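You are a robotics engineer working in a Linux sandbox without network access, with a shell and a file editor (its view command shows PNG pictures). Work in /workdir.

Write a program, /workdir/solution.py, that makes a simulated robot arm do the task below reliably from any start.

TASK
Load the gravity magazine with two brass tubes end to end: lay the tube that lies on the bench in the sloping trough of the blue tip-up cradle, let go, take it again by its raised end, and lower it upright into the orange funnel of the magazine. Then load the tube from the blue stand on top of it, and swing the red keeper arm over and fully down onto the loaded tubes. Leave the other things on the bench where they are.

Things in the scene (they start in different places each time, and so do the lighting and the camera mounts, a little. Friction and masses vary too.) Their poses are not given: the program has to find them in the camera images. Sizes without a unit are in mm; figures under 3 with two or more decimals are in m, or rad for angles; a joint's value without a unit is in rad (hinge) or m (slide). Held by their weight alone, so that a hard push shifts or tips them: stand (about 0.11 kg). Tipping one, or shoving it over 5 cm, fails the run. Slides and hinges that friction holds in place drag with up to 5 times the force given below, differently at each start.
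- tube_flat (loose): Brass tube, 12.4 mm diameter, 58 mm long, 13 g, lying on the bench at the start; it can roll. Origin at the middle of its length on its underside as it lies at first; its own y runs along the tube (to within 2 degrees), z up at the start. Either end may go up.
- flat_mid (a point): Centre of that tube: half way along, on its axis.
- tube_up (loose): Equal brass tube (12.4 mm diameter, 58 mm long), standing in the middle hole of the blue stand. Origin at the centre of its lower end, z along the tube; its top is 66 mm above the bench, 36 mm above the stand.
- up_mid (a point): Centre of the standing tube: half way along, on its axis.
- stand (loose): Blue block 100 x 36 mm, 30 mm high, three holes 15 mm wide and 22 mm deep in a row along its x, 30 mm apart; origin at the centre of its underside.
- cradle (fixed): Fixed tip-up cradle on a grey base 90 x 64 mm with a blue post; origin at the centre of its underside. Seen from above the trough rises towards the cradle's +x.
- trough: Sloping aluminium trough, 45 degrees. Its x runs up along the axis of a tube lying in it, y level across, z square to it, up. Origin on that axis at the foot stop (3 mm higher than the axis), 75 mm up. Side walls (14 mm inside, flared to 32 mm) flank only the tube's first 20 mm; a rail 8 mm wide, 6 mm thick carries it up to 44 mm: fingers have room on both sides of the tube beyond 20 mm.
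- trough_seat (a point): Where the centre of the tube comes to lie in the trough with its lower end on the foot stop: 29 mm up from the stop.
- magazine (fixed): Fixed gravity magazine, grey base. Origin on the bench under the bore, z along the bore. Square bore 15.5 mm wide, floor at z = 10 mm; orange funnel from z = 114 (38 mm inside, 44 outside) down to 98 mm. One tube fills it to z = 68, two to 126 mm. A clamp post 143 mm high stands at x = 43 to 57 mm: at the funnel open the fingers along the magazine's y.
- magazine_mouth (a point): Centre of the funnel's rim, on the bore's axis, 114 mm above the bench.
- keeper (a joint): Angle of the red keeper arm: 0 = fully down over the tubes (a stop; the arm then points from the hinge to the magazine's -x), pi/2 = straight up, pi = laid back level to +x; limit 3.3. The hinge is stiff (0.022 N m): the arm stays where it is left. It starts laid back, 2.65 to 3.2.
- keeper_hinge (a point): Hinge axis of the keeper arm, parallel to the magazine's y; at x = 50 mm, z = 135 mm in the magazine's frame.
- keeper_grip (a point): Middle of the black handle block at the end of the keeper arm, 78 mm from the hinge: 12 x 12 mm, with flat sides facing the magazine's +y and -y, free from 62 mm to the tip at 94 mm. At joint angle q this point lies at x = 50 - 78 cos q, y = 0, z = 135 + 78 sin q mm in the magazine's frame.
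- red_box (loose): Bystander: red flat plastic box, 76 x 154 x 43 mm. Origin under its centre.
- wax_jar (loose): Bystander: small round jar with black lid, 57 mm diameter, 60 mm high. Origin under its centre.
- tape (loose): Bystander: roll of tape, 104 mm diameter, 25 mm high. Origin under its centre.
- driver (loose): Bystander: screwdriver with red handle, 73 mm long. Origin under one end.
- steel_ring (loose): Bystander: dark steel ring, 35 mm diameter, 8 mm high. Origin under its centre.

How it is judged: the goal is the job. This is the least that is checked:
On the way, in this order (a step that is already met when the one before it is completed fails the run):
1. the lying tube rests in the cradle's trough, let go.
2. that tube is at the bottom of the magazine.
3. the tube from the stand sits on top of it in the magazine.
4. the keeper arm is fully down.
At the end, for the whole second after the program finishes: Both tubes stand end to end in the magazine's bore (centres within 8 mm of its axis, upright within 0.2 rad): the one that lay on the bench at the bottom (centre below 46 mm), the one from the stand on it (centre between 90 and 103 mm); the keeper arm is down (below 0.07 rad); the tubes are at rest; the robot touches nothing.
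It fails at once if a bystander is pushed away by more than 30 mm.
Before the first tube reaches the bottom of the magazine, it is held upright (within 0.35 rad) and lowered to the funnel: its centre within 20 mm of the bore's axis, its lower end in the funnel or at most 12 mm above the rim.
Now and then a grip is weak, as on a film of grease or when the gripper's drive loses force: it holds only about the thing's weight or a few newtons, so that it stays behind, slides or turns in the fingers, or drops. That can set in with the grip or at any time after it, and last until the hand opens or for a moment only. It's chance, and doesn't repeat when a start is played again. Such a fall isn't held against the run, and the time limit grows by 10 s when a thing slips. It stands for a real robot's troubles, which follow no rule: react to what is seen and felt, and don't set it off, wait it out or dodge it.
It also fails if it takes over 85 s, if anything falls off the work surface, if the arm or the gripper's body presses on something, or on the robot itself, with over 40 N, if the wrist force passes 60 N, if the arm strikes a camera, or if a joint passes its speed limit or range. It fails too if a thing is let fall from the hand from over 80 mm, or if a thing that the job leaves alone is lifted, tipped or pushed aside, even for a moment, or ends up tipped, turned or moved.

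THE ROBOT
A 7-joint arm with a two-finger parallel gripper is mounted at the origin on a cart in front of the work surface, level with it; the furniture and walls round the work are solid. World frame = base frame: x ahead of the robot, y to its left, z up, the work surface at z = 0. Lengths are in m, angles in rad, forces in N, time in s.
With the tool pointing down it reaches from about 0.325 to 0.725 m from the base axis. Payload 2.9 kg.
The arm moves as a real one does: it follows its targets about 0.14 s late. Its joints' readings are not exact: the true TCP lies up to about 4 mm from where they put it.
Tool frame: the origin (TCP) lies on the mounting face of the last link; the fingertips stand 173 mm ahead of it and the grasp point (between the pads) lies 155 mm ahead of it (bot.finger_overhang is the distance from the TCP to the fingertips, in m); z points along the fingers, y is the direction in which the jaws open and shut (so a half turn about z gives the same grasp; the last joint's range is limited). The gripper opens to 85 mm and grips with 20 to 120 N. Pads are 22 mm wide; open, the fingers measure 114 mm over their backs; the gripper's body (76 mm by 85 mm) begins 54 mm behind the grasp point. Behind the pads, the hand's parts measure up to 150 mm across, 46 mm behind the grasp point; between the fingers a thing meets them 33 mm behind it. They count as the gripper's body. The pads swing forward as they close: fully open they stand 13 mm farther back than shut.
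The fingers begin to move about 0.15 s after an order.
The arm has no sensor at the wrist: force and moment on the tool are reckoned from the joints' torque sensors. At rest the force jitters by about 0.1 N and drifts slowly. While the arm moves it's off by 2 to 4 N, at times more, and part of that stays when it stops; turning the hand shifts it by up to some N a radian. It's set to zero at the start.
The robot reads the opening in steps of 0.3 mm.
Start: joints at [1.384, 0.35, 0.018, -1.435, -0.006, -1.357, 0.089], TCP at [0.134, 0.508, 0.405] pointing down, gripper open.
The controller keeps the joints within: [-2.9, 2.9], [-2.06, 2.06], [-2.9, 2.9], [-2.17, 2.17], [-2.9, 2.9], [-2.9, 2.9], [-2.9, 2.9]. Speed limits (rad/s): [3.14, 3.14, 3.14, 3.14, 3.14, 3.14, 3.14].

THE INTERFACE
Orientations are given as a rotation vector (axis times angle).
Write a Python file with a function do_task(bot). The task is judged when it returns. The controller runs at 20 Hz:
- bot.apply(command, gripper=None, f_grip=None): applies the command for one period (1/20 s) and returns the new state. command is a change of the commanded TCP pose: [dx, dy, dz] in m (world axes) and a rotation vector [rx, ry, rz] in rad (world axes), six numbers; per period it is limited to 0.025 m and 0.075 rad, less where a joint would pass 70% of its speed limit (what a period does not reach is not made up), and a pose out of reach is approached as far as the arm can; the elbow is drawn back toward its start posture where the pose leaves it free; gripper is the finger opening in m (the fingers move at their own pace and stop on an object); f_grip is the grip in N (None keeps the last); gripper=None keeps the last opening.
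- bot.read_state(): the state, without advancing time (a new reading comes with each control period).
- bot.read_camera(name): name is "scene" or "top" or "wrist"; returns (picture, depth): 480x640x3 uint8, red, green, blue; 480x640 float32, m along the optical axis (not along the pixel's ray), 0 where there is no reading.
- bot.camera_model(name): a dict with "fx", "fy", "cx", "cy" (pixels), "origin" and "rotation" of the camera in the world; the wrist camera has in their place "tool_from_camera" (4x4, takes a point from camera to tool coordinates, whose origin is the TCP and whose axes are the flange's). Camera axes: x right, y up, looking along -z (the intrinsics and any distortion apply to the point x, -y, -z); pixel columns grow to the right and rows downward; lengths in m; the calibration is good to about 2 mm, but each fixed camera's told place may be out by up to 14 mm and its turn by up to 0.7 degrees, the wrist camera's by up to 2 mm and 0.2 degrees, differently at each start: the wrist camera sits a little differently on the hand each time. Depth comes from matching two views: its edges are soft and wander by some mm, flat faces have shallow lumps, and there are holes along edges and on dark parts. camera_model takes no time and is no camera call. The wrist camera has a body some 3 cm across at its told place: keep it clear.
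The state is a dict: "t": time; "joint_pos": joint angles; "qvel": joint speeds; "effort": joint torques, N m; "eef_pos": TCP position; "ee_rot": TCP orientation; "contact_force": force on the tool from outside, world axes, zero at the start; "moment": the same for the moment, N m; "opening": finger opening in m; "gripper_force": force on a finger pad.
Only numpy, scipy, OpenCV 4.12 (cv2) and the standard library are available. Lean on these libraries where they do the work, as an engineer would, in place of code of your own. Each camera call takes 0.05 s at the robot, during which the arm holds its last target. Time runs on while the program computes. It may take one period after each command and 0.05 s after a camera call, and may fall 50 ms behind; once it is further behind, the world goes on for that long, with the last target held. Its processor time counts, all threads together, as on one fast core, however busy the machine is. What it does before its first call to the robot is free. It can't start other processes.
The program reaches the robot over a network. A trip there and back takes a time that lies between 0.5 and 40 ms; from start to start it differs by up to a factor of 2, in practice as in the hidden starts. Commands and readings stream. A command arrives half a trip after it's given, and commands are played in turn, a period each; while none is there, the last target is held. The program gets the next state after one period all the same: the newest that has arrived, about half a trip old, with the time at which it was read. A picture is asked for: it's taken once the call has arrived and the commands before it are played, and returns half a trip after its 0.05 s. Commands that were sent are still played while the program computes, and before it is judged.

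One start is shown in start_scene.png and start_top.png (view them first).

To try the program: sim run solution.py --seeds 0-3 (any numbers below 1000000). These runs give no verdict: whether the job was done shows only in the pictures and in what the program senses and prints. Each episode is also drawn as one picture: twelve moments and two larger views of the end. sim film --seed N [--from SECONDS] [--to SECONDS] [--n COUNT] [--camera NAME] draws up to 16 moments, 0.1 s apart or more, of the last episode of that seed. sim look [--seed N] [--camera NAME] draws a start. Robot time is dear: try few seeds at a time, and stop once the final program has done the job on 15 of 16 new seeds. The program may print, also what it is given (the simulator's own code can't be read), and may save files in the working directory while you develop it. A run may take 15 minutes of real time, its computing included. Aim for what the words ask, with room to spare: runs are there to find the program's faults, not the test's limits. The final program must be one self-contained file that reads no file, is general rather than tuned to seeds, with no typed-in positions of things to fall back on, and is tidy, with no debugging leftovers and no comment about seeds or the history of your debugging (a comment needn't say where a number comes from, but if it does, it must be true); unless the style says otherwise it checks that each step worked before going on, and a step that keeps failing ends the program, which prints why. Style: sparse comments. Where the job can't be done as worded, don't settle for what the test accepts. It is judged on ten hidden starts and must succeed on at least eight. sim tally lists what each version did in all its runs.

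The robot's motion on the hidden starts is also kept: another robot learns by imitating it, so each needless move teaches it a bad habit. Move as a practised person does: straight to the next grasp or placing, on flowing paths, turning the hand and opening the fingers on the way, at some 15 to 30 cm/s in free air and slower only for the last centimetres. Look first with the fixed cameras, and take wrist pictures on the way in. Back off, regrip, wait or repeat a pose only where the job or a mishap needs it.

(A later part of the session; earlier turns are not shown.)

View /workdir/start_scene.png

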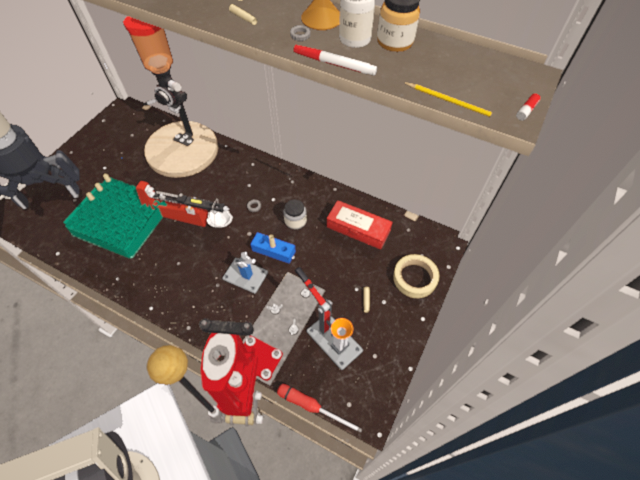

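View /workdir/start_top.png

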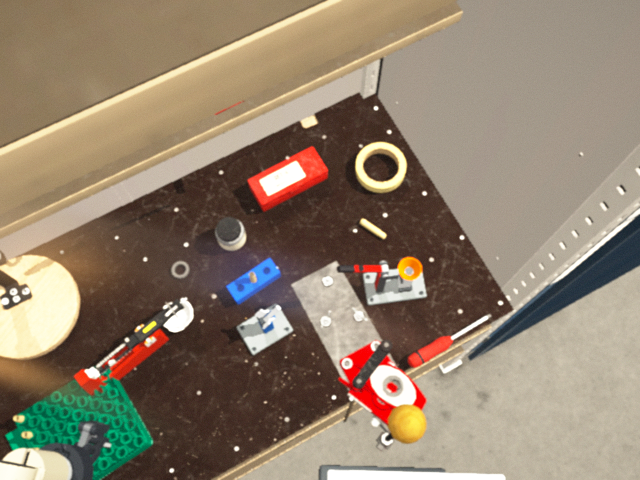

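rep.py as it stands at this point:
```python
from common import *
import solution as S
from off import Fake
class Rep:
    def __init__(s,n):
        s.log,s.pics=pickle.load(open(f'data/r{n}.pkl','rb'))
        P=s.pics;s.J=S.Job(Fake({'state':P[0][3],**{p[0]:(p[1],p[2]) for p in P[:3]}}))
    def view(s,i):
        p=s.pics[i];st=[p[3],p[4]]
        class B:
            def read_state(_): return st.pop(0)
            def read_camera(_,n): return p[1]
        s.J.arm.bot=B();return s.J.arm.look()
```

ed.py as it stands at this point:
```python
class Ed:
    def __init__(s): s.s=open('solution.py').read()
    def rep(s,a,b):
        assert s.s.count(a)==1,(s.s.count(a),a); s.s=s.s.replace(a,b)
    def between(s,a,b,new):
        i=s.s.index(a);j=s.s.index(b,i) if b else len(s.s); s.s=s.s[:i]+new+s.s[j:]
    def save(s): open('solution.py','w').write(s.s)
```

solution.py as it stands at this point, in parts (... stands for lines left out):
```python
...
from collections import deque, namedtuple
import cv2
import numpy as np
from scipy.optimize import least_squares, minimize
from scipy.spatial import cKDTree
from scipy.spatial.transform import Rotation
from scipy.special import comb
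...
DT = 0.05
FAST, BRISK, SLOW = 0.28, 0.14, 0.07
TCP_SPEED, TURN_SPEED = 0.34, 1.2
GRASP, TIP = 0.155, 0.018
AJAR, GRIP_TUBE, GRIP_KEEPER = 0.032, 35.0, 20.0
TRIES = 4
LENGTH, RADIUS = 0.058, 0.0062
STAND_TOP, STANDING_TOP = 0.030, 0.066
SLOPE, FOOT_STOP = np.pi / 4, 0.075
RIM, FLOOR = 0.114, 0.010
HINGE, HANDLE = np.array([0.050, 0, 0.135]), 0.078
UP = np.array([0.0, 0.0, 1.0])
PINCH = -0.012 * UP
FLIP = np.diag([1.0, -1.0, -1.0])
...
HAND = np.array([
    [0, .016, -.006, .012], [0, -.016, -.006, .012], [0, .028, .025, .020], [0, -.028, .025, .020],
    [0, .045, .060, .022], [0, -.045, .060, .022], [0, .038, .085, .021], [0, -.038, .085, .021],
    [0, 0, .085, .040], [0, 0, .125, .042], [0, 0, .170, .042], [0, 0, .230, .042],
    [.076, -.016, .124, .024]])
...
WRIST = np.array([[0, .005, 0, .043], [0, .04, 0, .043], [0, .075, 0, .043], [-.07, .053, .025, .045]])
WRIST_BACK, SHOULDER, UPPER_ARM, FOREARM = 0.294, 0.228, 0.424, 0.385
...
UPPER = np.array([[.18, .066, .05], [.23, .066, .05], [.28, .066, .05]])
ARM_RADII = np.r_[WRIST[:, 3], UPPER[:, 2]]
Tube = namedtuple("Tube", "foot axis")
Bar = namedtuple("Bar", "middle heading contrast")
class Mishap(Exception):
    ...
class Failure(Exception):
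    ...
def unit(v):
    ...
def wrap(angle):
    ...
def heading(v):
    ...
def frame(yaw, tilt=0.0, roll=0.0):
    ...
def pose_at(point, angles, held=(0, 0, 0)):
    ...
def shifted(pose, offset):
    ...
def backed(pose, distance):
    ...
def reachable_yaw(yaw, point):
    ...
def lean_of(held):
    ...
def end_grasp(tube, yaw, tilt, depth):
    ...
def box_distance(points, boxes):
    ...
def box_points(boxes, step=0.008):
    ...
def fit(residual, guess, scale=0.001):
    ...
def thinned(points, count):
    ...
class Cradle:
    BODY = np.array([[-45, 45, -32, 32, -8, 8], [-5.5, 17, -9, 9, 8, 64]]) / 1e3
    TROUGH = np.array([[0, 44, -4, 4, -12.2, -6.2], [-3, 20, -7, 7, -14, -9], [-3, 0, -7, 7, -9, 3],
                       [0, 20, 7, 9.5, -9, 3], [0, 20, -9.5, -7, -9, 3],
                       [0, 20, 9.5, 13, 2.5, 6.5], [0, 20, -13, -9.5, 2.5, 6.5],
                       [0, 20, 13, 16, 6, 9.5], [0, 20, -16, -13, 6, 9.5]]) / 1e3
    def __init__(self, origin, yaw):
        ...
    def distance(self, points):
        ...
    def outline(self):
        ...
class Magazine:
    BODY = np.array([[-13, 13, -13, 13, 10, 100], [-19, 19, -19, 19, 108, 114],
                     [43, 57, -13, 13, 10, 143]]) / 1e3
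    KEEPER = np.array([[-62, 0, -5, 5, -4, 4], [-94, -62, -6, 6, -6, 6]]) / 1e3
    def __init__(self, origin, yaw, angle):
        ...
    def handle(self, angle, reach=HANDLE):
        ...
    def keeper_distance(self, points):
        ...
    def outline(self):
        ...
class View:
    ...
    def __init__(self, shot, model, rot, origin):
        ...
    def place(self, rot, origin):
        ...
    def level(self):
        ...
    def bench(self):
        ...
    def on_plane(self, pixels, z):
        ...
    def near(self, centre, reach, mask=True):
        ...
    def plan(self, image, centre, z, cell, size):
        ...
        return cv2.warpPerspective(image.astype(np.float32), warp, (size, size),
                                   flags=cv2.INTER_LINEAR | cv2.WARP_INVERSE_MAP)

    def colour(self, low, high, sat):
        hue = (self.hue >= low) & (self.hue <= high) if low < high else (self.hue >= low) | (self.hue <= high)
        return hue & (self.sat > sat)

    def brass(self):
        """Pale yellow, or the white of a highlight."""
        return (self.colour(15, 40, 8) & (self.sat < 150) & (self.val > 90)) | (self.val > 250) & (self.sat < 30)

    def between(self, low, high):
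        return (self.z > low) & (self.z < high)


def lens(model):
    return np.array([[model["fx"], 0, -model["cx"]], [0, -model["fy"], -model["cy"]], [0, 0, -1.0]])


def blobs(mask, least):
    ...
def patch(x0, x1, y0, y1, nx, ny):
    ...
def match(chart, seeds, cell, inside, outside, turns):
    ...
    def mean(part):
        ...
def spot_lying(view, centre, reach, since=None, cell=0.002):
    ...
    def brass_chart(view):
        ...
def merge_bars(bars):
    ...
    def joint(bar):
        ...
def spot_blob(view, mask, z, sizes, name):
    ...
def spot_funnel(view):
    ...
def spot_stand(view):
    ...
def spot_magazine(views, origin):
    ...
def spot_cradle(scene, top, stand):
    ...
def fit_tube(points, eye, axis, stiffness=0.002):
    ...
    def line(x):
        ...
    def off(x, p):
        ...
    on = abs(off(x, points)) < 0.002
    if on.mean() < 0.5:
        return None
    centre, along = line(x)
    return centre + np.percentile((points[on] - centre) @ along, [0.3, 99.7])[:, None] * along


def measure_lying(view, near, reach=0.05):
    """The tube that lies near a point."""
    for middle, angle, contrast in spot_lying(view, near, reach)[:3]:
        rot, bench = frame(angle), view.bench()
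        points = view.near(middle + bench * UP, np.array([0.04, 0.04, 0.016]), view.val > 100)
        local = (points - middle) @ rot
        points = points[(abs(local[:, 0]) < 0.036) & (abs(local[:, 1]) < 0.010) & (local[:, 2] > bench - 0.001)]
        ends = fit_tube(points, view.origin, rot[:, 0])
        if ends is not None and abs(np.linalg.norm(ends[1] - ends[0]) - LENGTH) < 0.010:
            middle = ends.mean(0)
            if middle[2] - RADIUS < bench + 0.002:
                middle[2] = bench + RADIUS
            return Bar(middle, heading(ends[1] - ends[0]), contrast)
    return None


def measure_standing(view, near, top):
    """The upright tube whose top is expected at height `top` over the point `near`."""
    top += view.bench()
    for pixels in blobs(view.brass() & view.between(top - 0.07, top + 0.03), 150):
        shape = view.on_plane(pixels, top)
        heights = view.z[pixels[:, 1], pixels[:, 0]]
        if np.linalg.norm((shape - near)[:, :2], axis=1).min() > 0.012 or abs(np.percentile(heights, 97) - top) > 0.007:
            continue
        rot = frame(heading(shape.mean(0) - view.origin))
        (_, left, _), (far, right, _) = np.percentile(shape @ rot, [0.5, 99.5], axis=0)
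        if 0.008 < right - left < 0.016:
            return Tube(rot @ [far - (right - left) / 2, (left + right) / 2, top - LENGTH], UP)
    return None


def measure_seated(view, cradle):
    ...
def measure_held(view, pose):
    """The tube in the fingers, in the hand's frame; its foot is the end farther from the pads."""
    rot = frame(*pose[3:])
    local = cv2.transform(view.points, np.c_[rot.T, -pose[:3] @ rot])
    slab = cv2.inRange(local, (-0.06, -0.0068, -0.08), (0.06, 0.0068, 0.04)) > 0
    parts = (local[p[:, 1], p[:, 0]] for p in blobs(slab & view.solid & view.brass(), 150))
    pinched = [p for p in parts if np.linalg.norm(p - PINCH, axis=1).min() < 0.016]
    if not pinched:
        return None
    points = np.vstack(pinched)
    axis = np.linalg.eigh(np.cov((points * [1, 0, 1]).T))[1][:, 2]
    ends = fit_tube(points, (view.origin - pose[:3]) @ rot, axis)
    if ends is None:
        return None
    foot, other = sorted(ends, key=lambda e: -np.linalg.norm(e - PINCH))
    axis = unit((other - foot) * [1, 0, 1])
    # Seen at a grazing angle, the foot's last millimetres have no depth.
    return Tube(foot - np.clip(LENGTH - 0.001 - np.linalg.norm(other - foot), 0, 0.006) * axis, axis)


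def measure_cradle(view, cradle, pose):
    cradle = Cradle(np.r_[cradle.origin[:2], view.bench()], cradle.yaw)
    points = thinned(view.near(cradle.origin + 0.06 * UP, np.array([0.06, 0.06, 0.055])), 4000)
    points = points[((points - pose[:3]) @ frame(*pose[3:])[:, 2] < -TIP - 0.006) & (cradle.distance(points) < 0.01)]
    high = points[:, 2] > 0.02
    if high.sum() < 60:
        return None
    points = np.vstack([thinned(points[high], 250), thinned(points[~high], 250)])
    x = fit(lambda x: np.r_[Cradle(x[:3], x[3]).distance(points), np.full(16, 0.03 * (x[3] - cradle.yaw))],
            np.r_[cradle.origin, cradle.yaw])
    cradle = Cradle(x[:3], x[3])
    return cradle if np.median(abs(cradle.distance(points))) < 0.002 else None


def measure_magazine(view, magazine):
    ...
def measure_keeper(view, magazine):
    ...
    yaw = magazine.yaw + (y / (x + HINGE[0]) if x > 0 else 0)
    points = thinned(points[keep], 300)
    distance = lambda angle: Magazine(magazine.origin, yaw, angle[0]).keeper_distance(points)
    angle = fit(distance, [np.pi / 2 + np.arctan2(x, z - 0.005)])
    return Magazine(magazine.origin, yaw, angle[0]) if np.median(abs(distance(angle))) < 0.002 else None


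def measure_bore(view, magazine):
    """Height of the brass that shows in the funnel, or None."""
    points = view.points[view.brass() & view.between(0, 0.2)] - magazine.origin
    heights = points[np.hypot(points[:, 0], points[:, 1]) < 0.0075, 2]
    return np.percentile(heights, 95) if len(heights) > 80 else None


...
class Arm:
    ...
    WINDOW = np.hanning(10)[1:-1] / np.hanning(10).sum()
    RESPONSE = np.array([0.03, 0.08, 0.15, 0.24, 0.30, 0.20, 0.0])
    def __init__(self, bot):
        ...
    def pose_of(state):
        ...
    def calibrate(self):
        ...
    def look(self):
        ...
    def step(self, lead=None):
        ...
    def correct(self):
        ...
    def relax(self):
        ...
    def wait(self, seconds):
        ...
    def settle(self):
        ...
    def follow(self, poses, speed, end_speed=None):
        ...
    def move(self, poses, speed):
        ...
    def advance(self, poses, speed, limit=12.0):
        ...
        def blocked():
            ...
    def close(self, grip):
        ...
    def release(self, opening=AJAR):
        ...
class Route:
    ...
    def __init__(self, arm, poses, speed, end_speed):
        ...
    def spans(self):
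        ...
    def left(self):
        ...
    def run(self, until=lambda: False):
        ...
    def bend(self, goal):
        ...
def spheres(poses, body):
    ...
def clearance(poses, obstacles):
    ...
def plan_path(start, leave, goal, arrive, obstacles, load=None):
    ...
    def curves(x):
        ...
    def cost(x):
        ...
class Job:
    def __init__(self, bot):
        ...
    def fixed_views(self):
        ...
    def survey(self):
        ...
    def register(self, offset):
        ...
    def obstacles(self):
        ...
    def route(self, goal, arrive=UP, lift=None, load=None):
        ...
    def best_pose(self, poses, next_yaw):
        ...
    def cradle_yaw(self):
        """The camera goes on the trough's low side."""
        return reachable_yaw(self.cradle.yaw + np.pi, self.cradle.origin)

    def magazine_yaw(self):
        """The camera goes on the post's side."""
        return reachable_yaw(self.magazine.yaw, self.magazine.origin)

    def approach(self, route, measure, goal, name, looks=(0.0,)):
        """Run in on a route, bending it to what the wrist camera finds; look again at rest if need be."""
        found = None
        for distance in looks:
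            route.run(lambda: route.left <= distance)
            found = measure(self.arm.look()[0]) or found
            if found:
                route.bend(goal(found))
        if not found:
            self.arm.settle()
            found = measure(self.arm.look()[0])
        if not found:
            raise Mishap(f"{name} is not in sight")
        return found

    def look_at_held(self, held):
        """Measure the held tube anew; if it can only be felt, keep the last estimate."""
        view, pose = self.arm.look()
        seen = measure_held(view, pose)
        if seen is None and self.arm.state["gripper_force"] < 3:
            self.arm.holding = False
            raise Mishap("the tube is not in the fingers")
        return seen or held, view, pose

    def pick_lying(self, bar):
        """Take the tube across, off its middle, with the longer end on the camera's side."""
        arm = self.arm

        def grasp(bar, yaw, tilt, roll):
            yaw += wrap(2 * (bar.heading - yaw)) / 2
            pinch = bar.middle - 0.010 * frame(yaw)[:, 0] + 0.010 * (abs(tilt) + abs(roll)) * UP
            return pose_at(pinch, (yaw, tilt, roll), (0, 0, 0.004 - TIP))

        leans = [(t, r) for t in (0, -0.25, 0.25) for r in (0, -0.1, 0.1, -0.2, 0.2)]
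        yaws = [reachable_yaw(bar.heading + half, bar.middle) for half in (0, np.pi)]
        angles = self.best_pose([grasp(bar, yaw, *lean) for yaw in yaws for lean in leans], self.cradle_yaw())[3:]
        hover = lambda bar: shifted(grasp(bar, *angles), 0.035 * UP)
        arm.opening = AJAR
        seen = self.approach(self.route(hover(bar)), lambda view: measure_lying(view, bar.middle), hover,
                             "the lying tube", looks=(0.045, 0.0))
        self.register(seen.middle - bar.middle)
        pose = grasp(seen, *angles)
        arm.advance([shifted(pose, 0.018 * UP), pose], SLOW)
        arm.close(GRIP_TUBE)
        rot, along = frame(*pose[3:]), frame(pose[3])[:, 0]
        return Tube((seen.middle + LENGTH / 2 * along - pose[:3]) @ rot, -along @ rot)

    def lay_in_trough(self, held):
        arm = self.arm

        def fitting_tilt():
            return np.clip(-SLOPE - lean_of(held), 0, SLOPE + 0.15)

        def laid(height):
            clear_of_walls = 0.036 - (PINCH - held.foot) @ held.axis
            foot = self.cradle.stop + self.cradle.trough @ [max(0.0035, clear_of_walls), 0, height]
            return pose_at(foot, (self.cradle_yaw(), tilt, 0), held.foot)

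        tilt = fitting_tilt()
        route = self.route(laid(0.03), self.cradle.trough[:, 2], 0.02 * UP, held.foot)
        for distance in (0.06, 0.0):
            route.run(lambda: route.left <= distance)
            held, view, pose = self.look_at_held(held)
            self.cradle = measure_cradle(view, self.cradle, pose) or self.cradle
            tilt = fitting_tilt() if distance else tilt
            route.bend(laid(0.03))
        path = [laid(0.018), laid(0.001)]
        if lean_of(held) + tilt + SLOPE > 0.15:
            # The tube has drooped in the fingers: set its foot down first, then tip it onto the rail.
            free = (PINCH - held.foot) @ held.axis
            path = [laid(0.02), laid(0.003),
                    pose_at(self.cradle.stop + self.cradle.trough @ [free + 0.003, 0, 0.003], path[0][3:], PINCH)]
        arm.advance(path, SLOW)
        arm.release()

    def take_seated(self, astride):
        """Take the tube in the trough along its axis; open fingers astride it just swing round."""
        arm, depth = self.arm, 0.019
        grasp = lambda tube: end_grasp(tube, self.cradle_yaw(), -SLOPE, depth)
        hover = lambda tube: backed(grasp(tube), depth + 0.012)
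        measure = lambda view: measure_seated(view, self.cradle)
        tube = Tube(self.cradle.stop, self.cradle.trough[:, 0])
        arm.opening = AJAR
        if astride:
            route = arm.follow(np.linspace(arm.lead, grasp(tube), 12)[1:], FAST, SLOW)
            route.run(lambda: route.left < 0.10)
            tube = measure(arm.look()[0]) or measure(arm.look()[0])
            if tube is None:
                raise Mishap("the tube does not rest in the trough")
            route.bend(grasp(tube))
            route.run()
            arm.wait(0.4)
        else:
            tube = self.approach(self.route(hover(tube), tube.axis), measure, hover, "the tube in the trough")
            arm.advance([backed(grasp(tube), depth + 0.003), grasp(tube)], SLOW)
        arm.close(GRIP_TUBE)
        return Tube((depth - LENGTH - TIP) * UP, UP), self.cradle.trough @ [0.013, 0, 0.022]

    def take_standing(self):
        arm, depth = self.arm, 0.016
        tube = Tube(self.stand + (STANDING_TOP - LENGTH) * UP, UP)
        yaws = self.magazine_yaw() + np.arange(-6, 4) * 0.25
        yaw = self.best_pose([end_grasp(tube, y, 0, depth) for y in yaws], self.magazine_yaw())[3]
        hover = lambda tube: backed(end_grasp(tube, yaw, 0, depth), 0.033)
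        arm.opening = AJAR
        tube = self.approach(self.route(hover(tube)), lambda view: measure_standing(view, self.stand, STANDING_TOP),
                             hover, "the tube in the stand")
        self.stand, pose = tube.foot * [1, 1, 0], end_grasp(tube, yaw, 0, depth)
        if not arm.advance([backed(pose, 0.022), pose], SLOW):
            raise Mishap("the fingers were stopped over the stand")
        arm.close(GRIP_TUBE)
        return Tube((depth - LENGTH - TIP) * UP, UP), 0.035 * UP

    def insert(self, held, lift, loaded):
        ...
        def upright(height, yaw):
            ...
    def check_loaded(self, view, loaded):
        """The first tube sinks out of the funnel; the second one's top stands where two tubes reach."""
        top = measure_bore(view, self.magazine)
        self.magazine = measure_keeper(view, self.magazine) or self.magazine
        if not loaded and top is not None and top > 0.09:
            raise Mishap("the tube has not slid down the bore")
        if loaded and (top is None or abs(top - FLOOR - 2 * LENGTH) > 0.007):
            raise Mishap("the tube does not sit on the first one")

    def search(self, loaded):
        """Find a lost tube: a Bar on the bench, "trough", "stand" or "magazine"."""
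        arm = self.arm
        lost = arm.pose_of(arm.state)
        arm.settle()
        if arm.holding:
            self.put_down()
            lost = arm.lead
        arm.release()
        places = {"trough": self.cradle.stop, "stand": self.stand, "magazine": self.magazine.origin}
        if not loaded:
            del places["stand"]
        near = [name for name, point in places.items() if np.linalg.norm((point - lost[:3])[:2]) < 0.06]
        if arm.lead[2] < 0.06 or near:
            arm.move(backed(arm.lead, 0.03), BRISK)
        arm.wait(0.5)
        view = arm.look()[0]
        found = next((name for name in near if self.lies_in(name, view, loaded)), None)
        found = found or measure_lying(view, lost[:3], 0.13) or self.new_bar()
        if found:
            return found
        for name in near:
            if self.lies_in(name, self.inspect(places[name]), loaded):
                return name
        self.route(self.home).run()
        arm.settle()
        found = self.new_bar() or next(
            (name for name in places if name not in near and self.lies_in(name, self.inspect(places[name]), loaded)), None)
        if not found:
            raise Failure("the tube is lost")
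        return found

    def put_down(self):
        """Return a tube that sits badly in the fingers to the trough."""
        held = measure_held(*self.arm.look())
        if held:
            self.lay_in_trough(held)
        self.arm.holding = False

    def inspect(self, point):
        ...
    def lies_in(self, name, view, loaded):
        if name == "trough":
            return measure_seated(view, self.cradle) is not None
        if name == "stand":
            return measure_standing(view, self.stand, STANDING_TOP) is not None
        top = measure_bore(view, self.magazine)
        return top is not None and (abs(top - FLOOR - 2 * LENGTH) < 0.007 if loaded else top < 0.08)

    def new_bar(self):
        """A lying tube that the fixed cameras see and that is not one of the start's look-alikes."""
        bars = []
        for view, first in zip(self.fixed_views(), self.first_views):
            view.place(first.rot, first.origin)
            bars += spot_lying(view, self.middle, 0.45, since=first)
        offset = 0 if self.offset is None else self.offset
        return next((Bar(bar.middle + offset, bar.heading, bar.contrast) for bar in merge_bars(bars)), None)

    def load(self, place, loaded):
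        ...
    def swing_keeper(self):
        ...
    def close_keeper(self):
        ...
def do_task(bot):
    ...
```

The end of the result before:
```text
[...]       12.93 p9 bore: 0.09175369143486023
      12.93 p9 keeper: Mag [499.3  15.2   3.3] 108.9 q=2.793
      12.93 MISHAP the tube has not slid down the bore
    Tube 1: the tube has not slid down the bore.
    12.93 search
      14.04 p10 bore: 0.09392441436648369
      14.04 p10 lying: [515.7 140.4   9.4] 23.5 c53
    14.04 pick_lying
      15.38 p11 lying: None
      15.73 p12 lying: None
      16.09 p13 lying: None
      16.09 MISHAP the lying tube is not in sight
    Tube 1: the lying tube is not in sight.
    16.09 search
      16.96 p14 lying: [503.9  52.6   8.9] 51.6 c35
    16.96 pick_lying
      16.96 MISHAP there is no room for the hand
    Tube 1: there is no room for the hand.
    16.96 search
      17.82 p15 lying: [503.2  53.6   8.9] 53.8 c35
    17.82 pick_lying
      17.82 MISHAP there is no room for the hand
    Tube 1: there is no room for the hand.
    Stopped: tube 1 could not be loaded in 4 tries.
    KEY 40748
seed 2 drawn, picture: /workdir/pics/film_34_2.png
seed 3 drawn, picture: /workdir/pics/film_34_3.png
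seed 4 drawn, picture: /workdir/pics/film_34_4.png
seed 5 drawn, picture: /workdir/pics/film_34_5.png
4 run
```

```bash
cd /workdir; python3 - <<'E'
from rep import *
ims=[]
for n,idx in ((3,(9,10,14)),(5,(9,10,4)),(4,(3,4,5))):
  r=Rep(n)
  for i in idx:
    v,_=r.view(i);im=v.rgb[...,::-1].copy();m=v.brass();im[m&(np.indices(m.shape).sum(0)%6==0)]=(255,0,255);ims.append(im)
cv2.imwrite('a.png',np.vstack([np.hstack(ims[i:i+3]) for i in (0,3,6)]))
# colour statistics of tube vs. the rest
for n in (0,1,2,3,4,5):
  r=Rep(n);v,p=r.view(5)
  for name,sl in (('tube',np.s_[225:300,362:385]),):
    print(n,name,[np.percentile(c[sl],[5,50,95]) for c in (v.hue,v.sat,v.val)],end=' ')
  k=(abs(v.z-v.bench()-.0035)<.002)&(v.val>140)&(v.val<245);print('plate',[np.percentile(c[k],[5,50,95]) for c in (v.hue,v.sat)])
E
```

View /workdir/a.png

```text
0 tube [array([20., 21., 22.]), array([74., 76., 78.]), array([203., 213., 216.])] plate [array([19., 22., 25.]), array([19., 26., 29.])]
1 tube [array([21., 22., 30.]), array([13., 80., 86.]), array([227., 233., 248.])] plate [array([17., 21., 23.]), array([33., 41., 48.])]
2 tube [array([19., 20., 30.]), array([ 8., 82., 85.]), array([185., 210., 248.])] plate [array([17., 20., 23.]), array([30., 34., 36.])]
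3 tube [array([20., 21., 30.]), array([ 7., 79., 82.]), array([175., 182., 247.])] plate [array([19., 21., 23.]), array([29., 32., 35.])]
4 tube [array([23., 24., 30.]), array([ 3., 66., 76.]), array([227. , 240. , 247.8])] plate [array([ 60.,  90., 105.]), array([2., 4., 7.])]
5 tube [array([20., 23., 30.]), array([ 2., 79., 90.]), array([209., 235., 247.])] plate [array([41., 47., 54.]), array([ 7., 11., 14.])]
```

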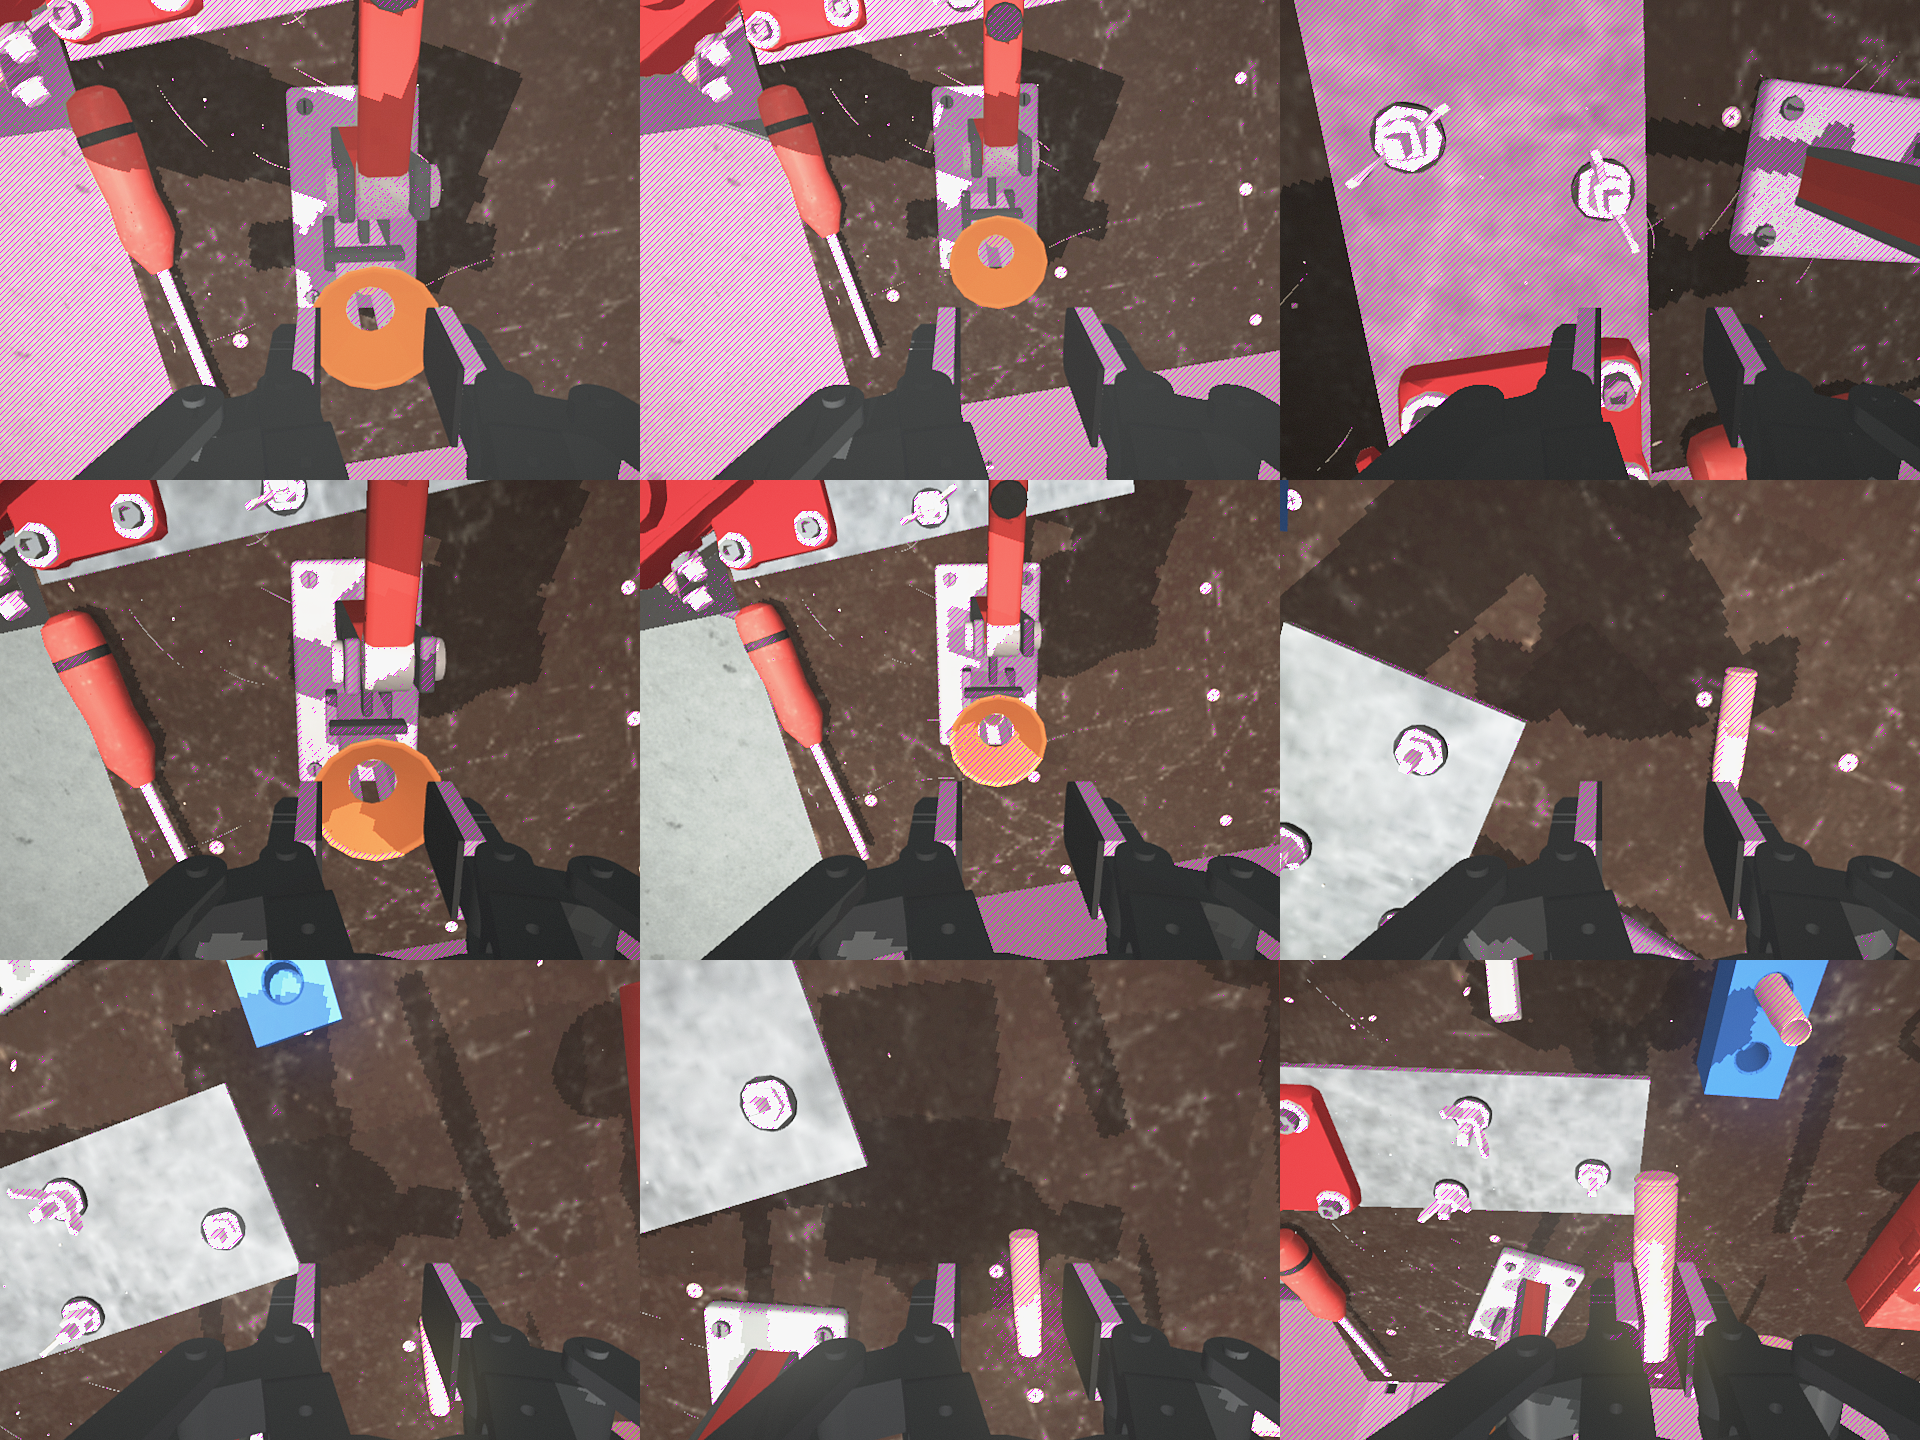

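```bash
cd /workdir; python3 - <<'E'
from ed import Ed
e=Ed()
e.between("    def brass(self)","    def between(self",'''    def brass(self):
        return self.colour(16, 35, 50) & (self.sat < 135) & (self.val > 90)

    def shiny(self):
        """Brass, or the white of a highlight."""
        return self.brass() | (self.val > 232) & (self.sat <= 50)

''')
e.rep("blobs(view.brass() & view.between(top","blobs(view.shiny() & view.between(top")
e.rep("view.solid & view.brass()","view.solid & view.shiny()")
e.rep("abs(np.percentile(heights, 97) - top) > 0.007","abs(heights.max() - top) > 0.008")
e.between("    # Seen at a grazing","def measure_cradle",'''    # Seen at a grazing angle, the foot's last millimetres have no depth.
    unseen = np.clip(LENGTH - 0.001 - np.linalg.norm(other - foot), 0, 0.001 + 0.005 * axis[2] ** 2)
    return Tube(foot - unseen * axis, axis)


''')
e.between("    x = fit(lambda x: np.r_[Cradle","    return cradle if",'''    posed = lambda x: Cradle(np.r_[x[:2], cradle.origin[2]], x[2])
    cradle = posed(fit(lambda x: np.r_[posed(x).distance(points), np.full(16, 0.03 * (x[2] - cradle.yaw))],
                       np.r_[cradle.origin[:2], cradle.yaw]))
''')
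e.between("def measure_bore","# ------",'''def measure_stack(view, magazine):
    """Height of what stands up from the bore into the funnel, or None."""
    points = view.points[view.between(0.1, 0.2) & (view.val > 90)] - magazine.origin
    heights = points[(np.hypot(points[:, 0], points[:, 1]) < 0.0075) & (points[:, 2] > 0.106), 2]
    return np.percentile(heights, 95) if len(heights) > 100 else None


def brass_in_bore(view, magazine):
    """Whether a picture from straight above shows a tube down in the bore."""
    spots = view.on_plane(np.argwhere(view.brass())[:, ::-1], magazine.origin[2] + FLOOR + LENGTH) - magazine.origin
    return (np.hypot(spots[:, 0], spots[:, 1]) < 0.0075).sum() > 100


''')
e.between("def measure_lying","def measure_standing",'''def measure_lying(view, near, reach=0.05):
    """The tube that lies near a point."""
    for middle, angle, contrast in spot_lying(view, near, reach)[:3]:
        rot, bench = frame(angle), view.bench()
        points = view.near(middle + (bench + 0.006) * UP, np.array([0.04, 0.04, 0.016]), view.shiny())
        local = (points - middle) @ rot
        points = points[(abs(local[:, 0]) < 0.036) & (abs(local[:, 1]) < 0.009) & (local[:, 2] > bench - 0.001)]
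        ends = fit_tube(points, view.origin, rot[:, 0])
        if ends is None or abs(np.linalg.norm(ends[1] - ends[0]) - LENGTH) > 0.010:
            continue
        middle = ends.mean(0)
        lift = middle[2] - RADIUS - bench
        if lift > -0.0035:
            middle[2] = bench + RADIUS + (lift if lift > 0.002 else 0)
            return Bar(middle, heading(ends[1] - ends[0]), contrast)
    return None


''')
e.between("    def approach","    def look_at_held",'''    def approach(self, tube, above, measure, name, arrive=UP):
        """Come in over a tube and measure it on the way; `above(tube, gap)` is the pose short of the grasp."""
        arm, found = self.arm, None
        arm.opening = AJAR
        self.route(above(tube, 0.03), arrive).run()
        found = measure(arm.look()[0])
        arm.move(above(found or tube, 0.018), SLOW)
        found = measure(arm.look()[0]) or found
        if not found:
            arm.wait(0.5)
            found = measure(arm.look()[0])
        if not found:
            raise Mishap(f"{name} is not in sight")
        if not arm.advance([above(found, 0.005), above(found, None)], SLOW):
            print(f"The fingers met resistance at {name}.")
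        return found

''')
e.s=e.s.replace('''        if not arm.advance([above(found, 0.005), above(found, None)], SLOW):
            print(f"The fingers met resistance at {name}.")
''','').replace("arm, found = self.arm, None","arm = self.arm").replace("`above(tube, gap)` is the pose short of the grasp","`above(tube, gap)` has the fingertips clear by `gap`")
e.between("        hover = lambda bar:","        self.register",'''        above = lambda bar, gap: shifted(grasp(bar, *angles), (0.012 + gap) * UP)
        seen = self.approach(bar, above, lambda view: measure_lying(view, bar.middle), "the lying tube")
''')
e.rep("arm.advance([shifted(pose, 0.018 * UP), pose], SLOW)","arm.advance([above(seen, 0.006), pose], SLOW)")
e.rep("        hover = lambda tube: backed(grasp(tube), depth + 0.012)\n","        above = lambda tube, gap: backed(grasp(tube), depth + gap)\n")
e.rep("        arm.opening = AJAR\n        if astride","        if astride")
e.rep('''self.approach(self.route(hover(tube), tube.axis), measure, hover, "the tube in the trough")
            arm.advance([backed(grasp(tube), depth + 0.003), grasp(tube)], SLOW)''','''self.approach(tube, above, measure, "the tube in the trough", tube.axis)
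            arm.advance([above(tube, 0.005), grasp(tube)], SLOW)''')
e.between("        hover = lambda tube: backed(end_grasp","        self.stand, pose",'''        above = lambda tube, gap: end_grasp(tube, yaw, 0, -gap)
        tube = self.approach(tube, above, lambda view: measure_standing(view, self.stand, STANDING_TOP),
                             "the tube in the stand")
''')
e.rep("[backed(pose, 0.022), pose]","[above(tube, 0.006), pose]")
e.between("        top = measure_bore(view, self.magazine)\n        self.mag","    def search",'''        self.magazine = measure_keeper(view, self.magazine) or self.magazine
        if loaded and not self.stacked(view):
            raise Mishap("the tube does not sit on the first one")
        if not loaded and measure_stack(view, self.magazine):
            raise Mishap("the tube has not slid down the bore")

    def stacked(self, view):
        return abs((measure_stack(view, self.magazine) or 0) - FLOOR - 2 * LENGTH) < 0.007

''')
e.between("        top = measure_bore","    def new_bar",'''        if loaded:
            return self.stacked(view)
        return brass_in_bore(view, self.magazine) and not measure_stack(view, self.magazine)

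''')
e.between("    def search","    def put_down",'''    def search(self, loaded):
        """Find a lost tube: a Bar on the bench, "trough", "stand" or "magazine"."""
        arm = self.arm
        lost = arm.pose_of(arm.state)[:3]
        arm.settle()
        if arm.holding:
            self.put_down()
            lost = arm.lead[:3]
        arm.release()
        places = {"trough": self.cradle.stop, "magazine": self.magazine.origin}
        if loaded:
            places["stand"] = self.stand
        near = [name for name, point in places.items() if np.linalg.norm((point - lost)[:2]) < 0.06]
        if near or arm.lead[2] < 0.06:
            arm.move(backed(arm.lead, 0.03), BRISK)
        arm.wait(0.6)

        def clues():
            view = arm.look()[0]
            yield from (name for name in near if self.lies_in(name, view, loaded))
            yield measure_lying(view, lost, 0.13) or self.new_bar()
            yield from (name for name in near if self.lies_in(name, self.inspect(places[name]), loaded))
            self.route(self.home).run()
            arm.wait(0.5)
            yield self.new_bar()
            yield from (name for name in places if name not in near
                        and self.lies_in(name, self.inspect(places[name]), loaded))
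            raise Failure("the tube is lost")

        return next(clue for clue in clues() if clue)

''')
e.save()
E
python3 - <<'E'
from rep import *
for n in (0,1,2,3,4,5):
  r=Rep(n);J=r.J;print('seed',n)
  st=[]
  for i in range(3,len(r.pics)):
    if r.pics[i][0]!='wrist': continue
    v,p=r.view(i);h=S.measure_held(v,p);l=S.measure_lying(v,p[:3],.13);m=S.measure_magazine(v,J.magazine)
    if m: J.magazine=m
    s=S.measure_standing(v,J.stand,.066)
    print(' ',i,'held',h and h.foot*1e3,'lying',l and (l.middle*1e3).round(1),'stack',S.measure_stack(v,J.magazine),S.brass_in_bore(v,J.magazine),'stand',s and (s.foot*1e3).round(1))
E
```

```text
seed 0
  3 held None lying None stack None False stand None
  4 held None lying [619.1  89.6   9.9] stack None False stand None
  5 held [ 41.253    0.1477 -12.6622] lying None stack None False stand None
  6 held [ 41.429    0.1853 -12.4703] lying None stack None False stand [514.4 310.6  11.4]
  7 held [ 25.5318  -6.7943 -35.7361] lying [419.1 322.9   9.4] stack None False stand [510.4 309.9  11.2]
  8 held [ -2.4356   1.7956 -55.2229] lying [487.1  32.8   9.4] stack None False stand None
  9 held None lying [487.3  39.5   9.5] stack None False stand None
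  10 held None lying [430.2 266.8   9.5] stack None False stand None
  11 held None lying [430.1 307.4   9.6] stack None False stand [514.3 309.   11.4]
  12 held [  2.1409  -0.7421 -58.9938] lying [487.7  33.6   9.5] stack 0.17632092931307852 True stand None
  13 held [  2.2709  -2.0619 -47.4858] lying [487.1  37.4   9.5] stack 0.12410385254770517 True stand None
  14 held None lying None stack 0.12457857364788652 False stand None
  15 held None lying [507.6  55.3   9.4] stack 0.15213384879752992 False stand None
  16 held None lying None stack 0.14507496329024433 True stand None
  17 held None lying None stack 0.14507452407851815 False stand None
  18 held None lying None stack 0.14513689507730304 True stand None
  19 held None lying None stack 0.1425124176312238 True stand None
seed 1
  3 held None lying None stack None False stand [486.6 306.7  11.1]
  4 held None lying [529.2  33.2   9.6] stack None False stand None
  5 held [ 40.8853   0.6984 -11.7641] lying None stack None False stand None
  6 held [ 41.0806   0.5027 -11.7408] lying None stack None False stand [487.7 308.7  11.1]
  7 held [ 28.2835  -6.9295 -36.9736] lying None stack None False stand [487.3 307.7  10.8]
  8 held [ -1.9117   0.1144 -55.4112] lying None stack None True stand None
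  9 held None lying None stack None False stand None
  10 held None lying [464.8  54.2   9.4] stack None False stand None
  11 held None lying [406.7 314.7   9.4] stack None False stand [487.  307.6  11.2]
  12 held [  0.7583  -0.7847 -55.7942] lying None stack None True stand None
  13 held [  0.767   -1.6674 -49.2851] lying None stack 0.12420231252908706 True stand None
  14 held None lying [468.2  49.1   9.2] stack 0.1241883493028581 False stand None
  15 held None lying [401.   83.5  17.6] stack 0.1666941775474697 False stand None
  16 held None lying None stack 0.14406197308562696 False stand None
  17 held None lying None stack 0.14418741432018578 False stand None
  18 held None lying None stack 0.14400292746722698 True stand None
  19 held None lying None stack 0.14237358630634844 False stand None
seed 2
  3 held None lying [626.7  94.9   8.5] stack None False stand [516.7 290.2  10.3]
  4 held None lying [626.   97.6   9.4] stack None False stand None
  5 held [ 39.3122  -0.0321 -12.6091] lying [427.6 269.2   9.7] stack None False stand [505.7 302.4  11.5]
  6 held [ 39.1131  -0.0025 -12.4455] lying None stack None False stand [505.1 303.5  10.9]
  7 held [ 32.1281  -4.7165 -36.6807] lying [411.3 303.9   8.3] stack None False stand [492.1 302.2  10.1]
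  8 held [ -0.2963  -0.7943 -56.5182] lying [417.8 -87.7  12.1] stack None False stand None
  9 held None lying [413.1 -81.7  12.8] stack None True stand None
  10 held None lying [425.4 277.4   9.1] stack None False stand [506.2 302.6  10.9]
  11 held [ -0.1017   0.2647 -59.9763] lying [419.7 -88.1  12.2] stack 0.19632978024892508 True stand None
  12 held [ -2.8124   0.1245 -51.741 ] lying [415.  -82.   12.5] stack 0.12375000449828803 True stand None
  13 held None lying None stack 0.12360218875110149 False stand None
  14 held None lying [ 430.8 -108.6   12.6] stack 0.18518315423280002 True stand None
  15 held None lying [470.3  28.7   9.3] stack 0.1418976491317153 True stand None
seed 3
  3 held None lying [590.7  95.4   9.7] stack None False stand None
  4 held None lying None stack None False stand None
  5 held [ 39.8105   0.1554 -12.9487] lying None stack None False stand [487.9 298.3  12.6]
  6 held [ 40.0521  -0.1986 -12.8771] lying None stack None False stand [489.4 298.3  11.6]
  7 held [ 29.2069  -4.5858 -35.3229] lying [352.8 144.2  15.6] stack None False stand [490.5 296.4  10.9]
  8 held [ -2.5434   0.0954 -55.6292] lying [ 438.3 -106.5   13.1] stack None False stand None
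  9 held None lying [398.   76.5  15.2] stack None True stand None
  10 held None lying [ 432.9 -106.7   13.7] stack None True stand None
  11 held None lying [497.4  35.9   9.4] stack None False stand None
  12 held None lying [495.7  35.6   7.7] stack None False stand None
  13 held None lying None stack None False stand None
  14 held None lying None stack None False stand None
  15 held None lying None stack None False stand None
seed 4
  3 held None lying None stack None False stand None
  4 held None lying [626.1 109.9   8.1] stack None False stand None
  5 held [ 39.2087   0.1599 -13.118 ] lying None stack None False stand [502.7 312.6  10.9]
  6 held [ 39.1897  -0.0428 -13.2187] lying None stack None False stand [502.  313.5  10.8]
  7 held [ 30.2986  -8.299  -32.8003] lying None stack None False stand None
  8 held [ -2.4875   0.251  -55.148 ] lying None stack None False stand None
  9 held None lying None stack None False stand None
  10 held None lying None stack None False stand [502.8 313.    9.5]
  11 held [ -0.29    -0.1202 -58.4326] lying None stack 0.1971031648106873 True stand None
  12 held [ -1.3971   0.1492 -47.9834] lying None stack 0.12408328857272863 True stand None
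  13 held None lying [500.1  37.    8.7] stack 0.12440168904140592 False stand None
  14 held None lying [ 439.3 -107.9   11.1] stack 0.17584314555861055 True stand None
  15 held None lying [ 438.5 -109.7   12.7] stack 0.14248119927942754 True stand None
seed 5
  3 held None lying [610.2  97.4   9.1] stack None False stand None
  4 held None lying None stack None False stand None
  5 held [ 40.1957  -0.1659 -12.4425] lying None stack None False stand [495.3 315.2  11.8]
  6 held [ 40.3122   0.2188 -12.3764] lying [361.2 285.3   9.4] stack None False stand [497.5 314.5  11.2]
  7 held [ 28.3725  -6.3922 -34.6368] lying None stack None False stand None
  8 held [ -1.7284   0.5728 -55.5204] lying None stack None False stand None
  9 held None lying None stack None True stand None
  10 held None lying None stack None True stand None
  11 held None lying None stack None False stand None
  12 held None lying None stack None False stand None
  13 held None lying None stack None False stand None
  14 held None lying None stack None False stand None
  15 held None lying None stack None False stand None
```

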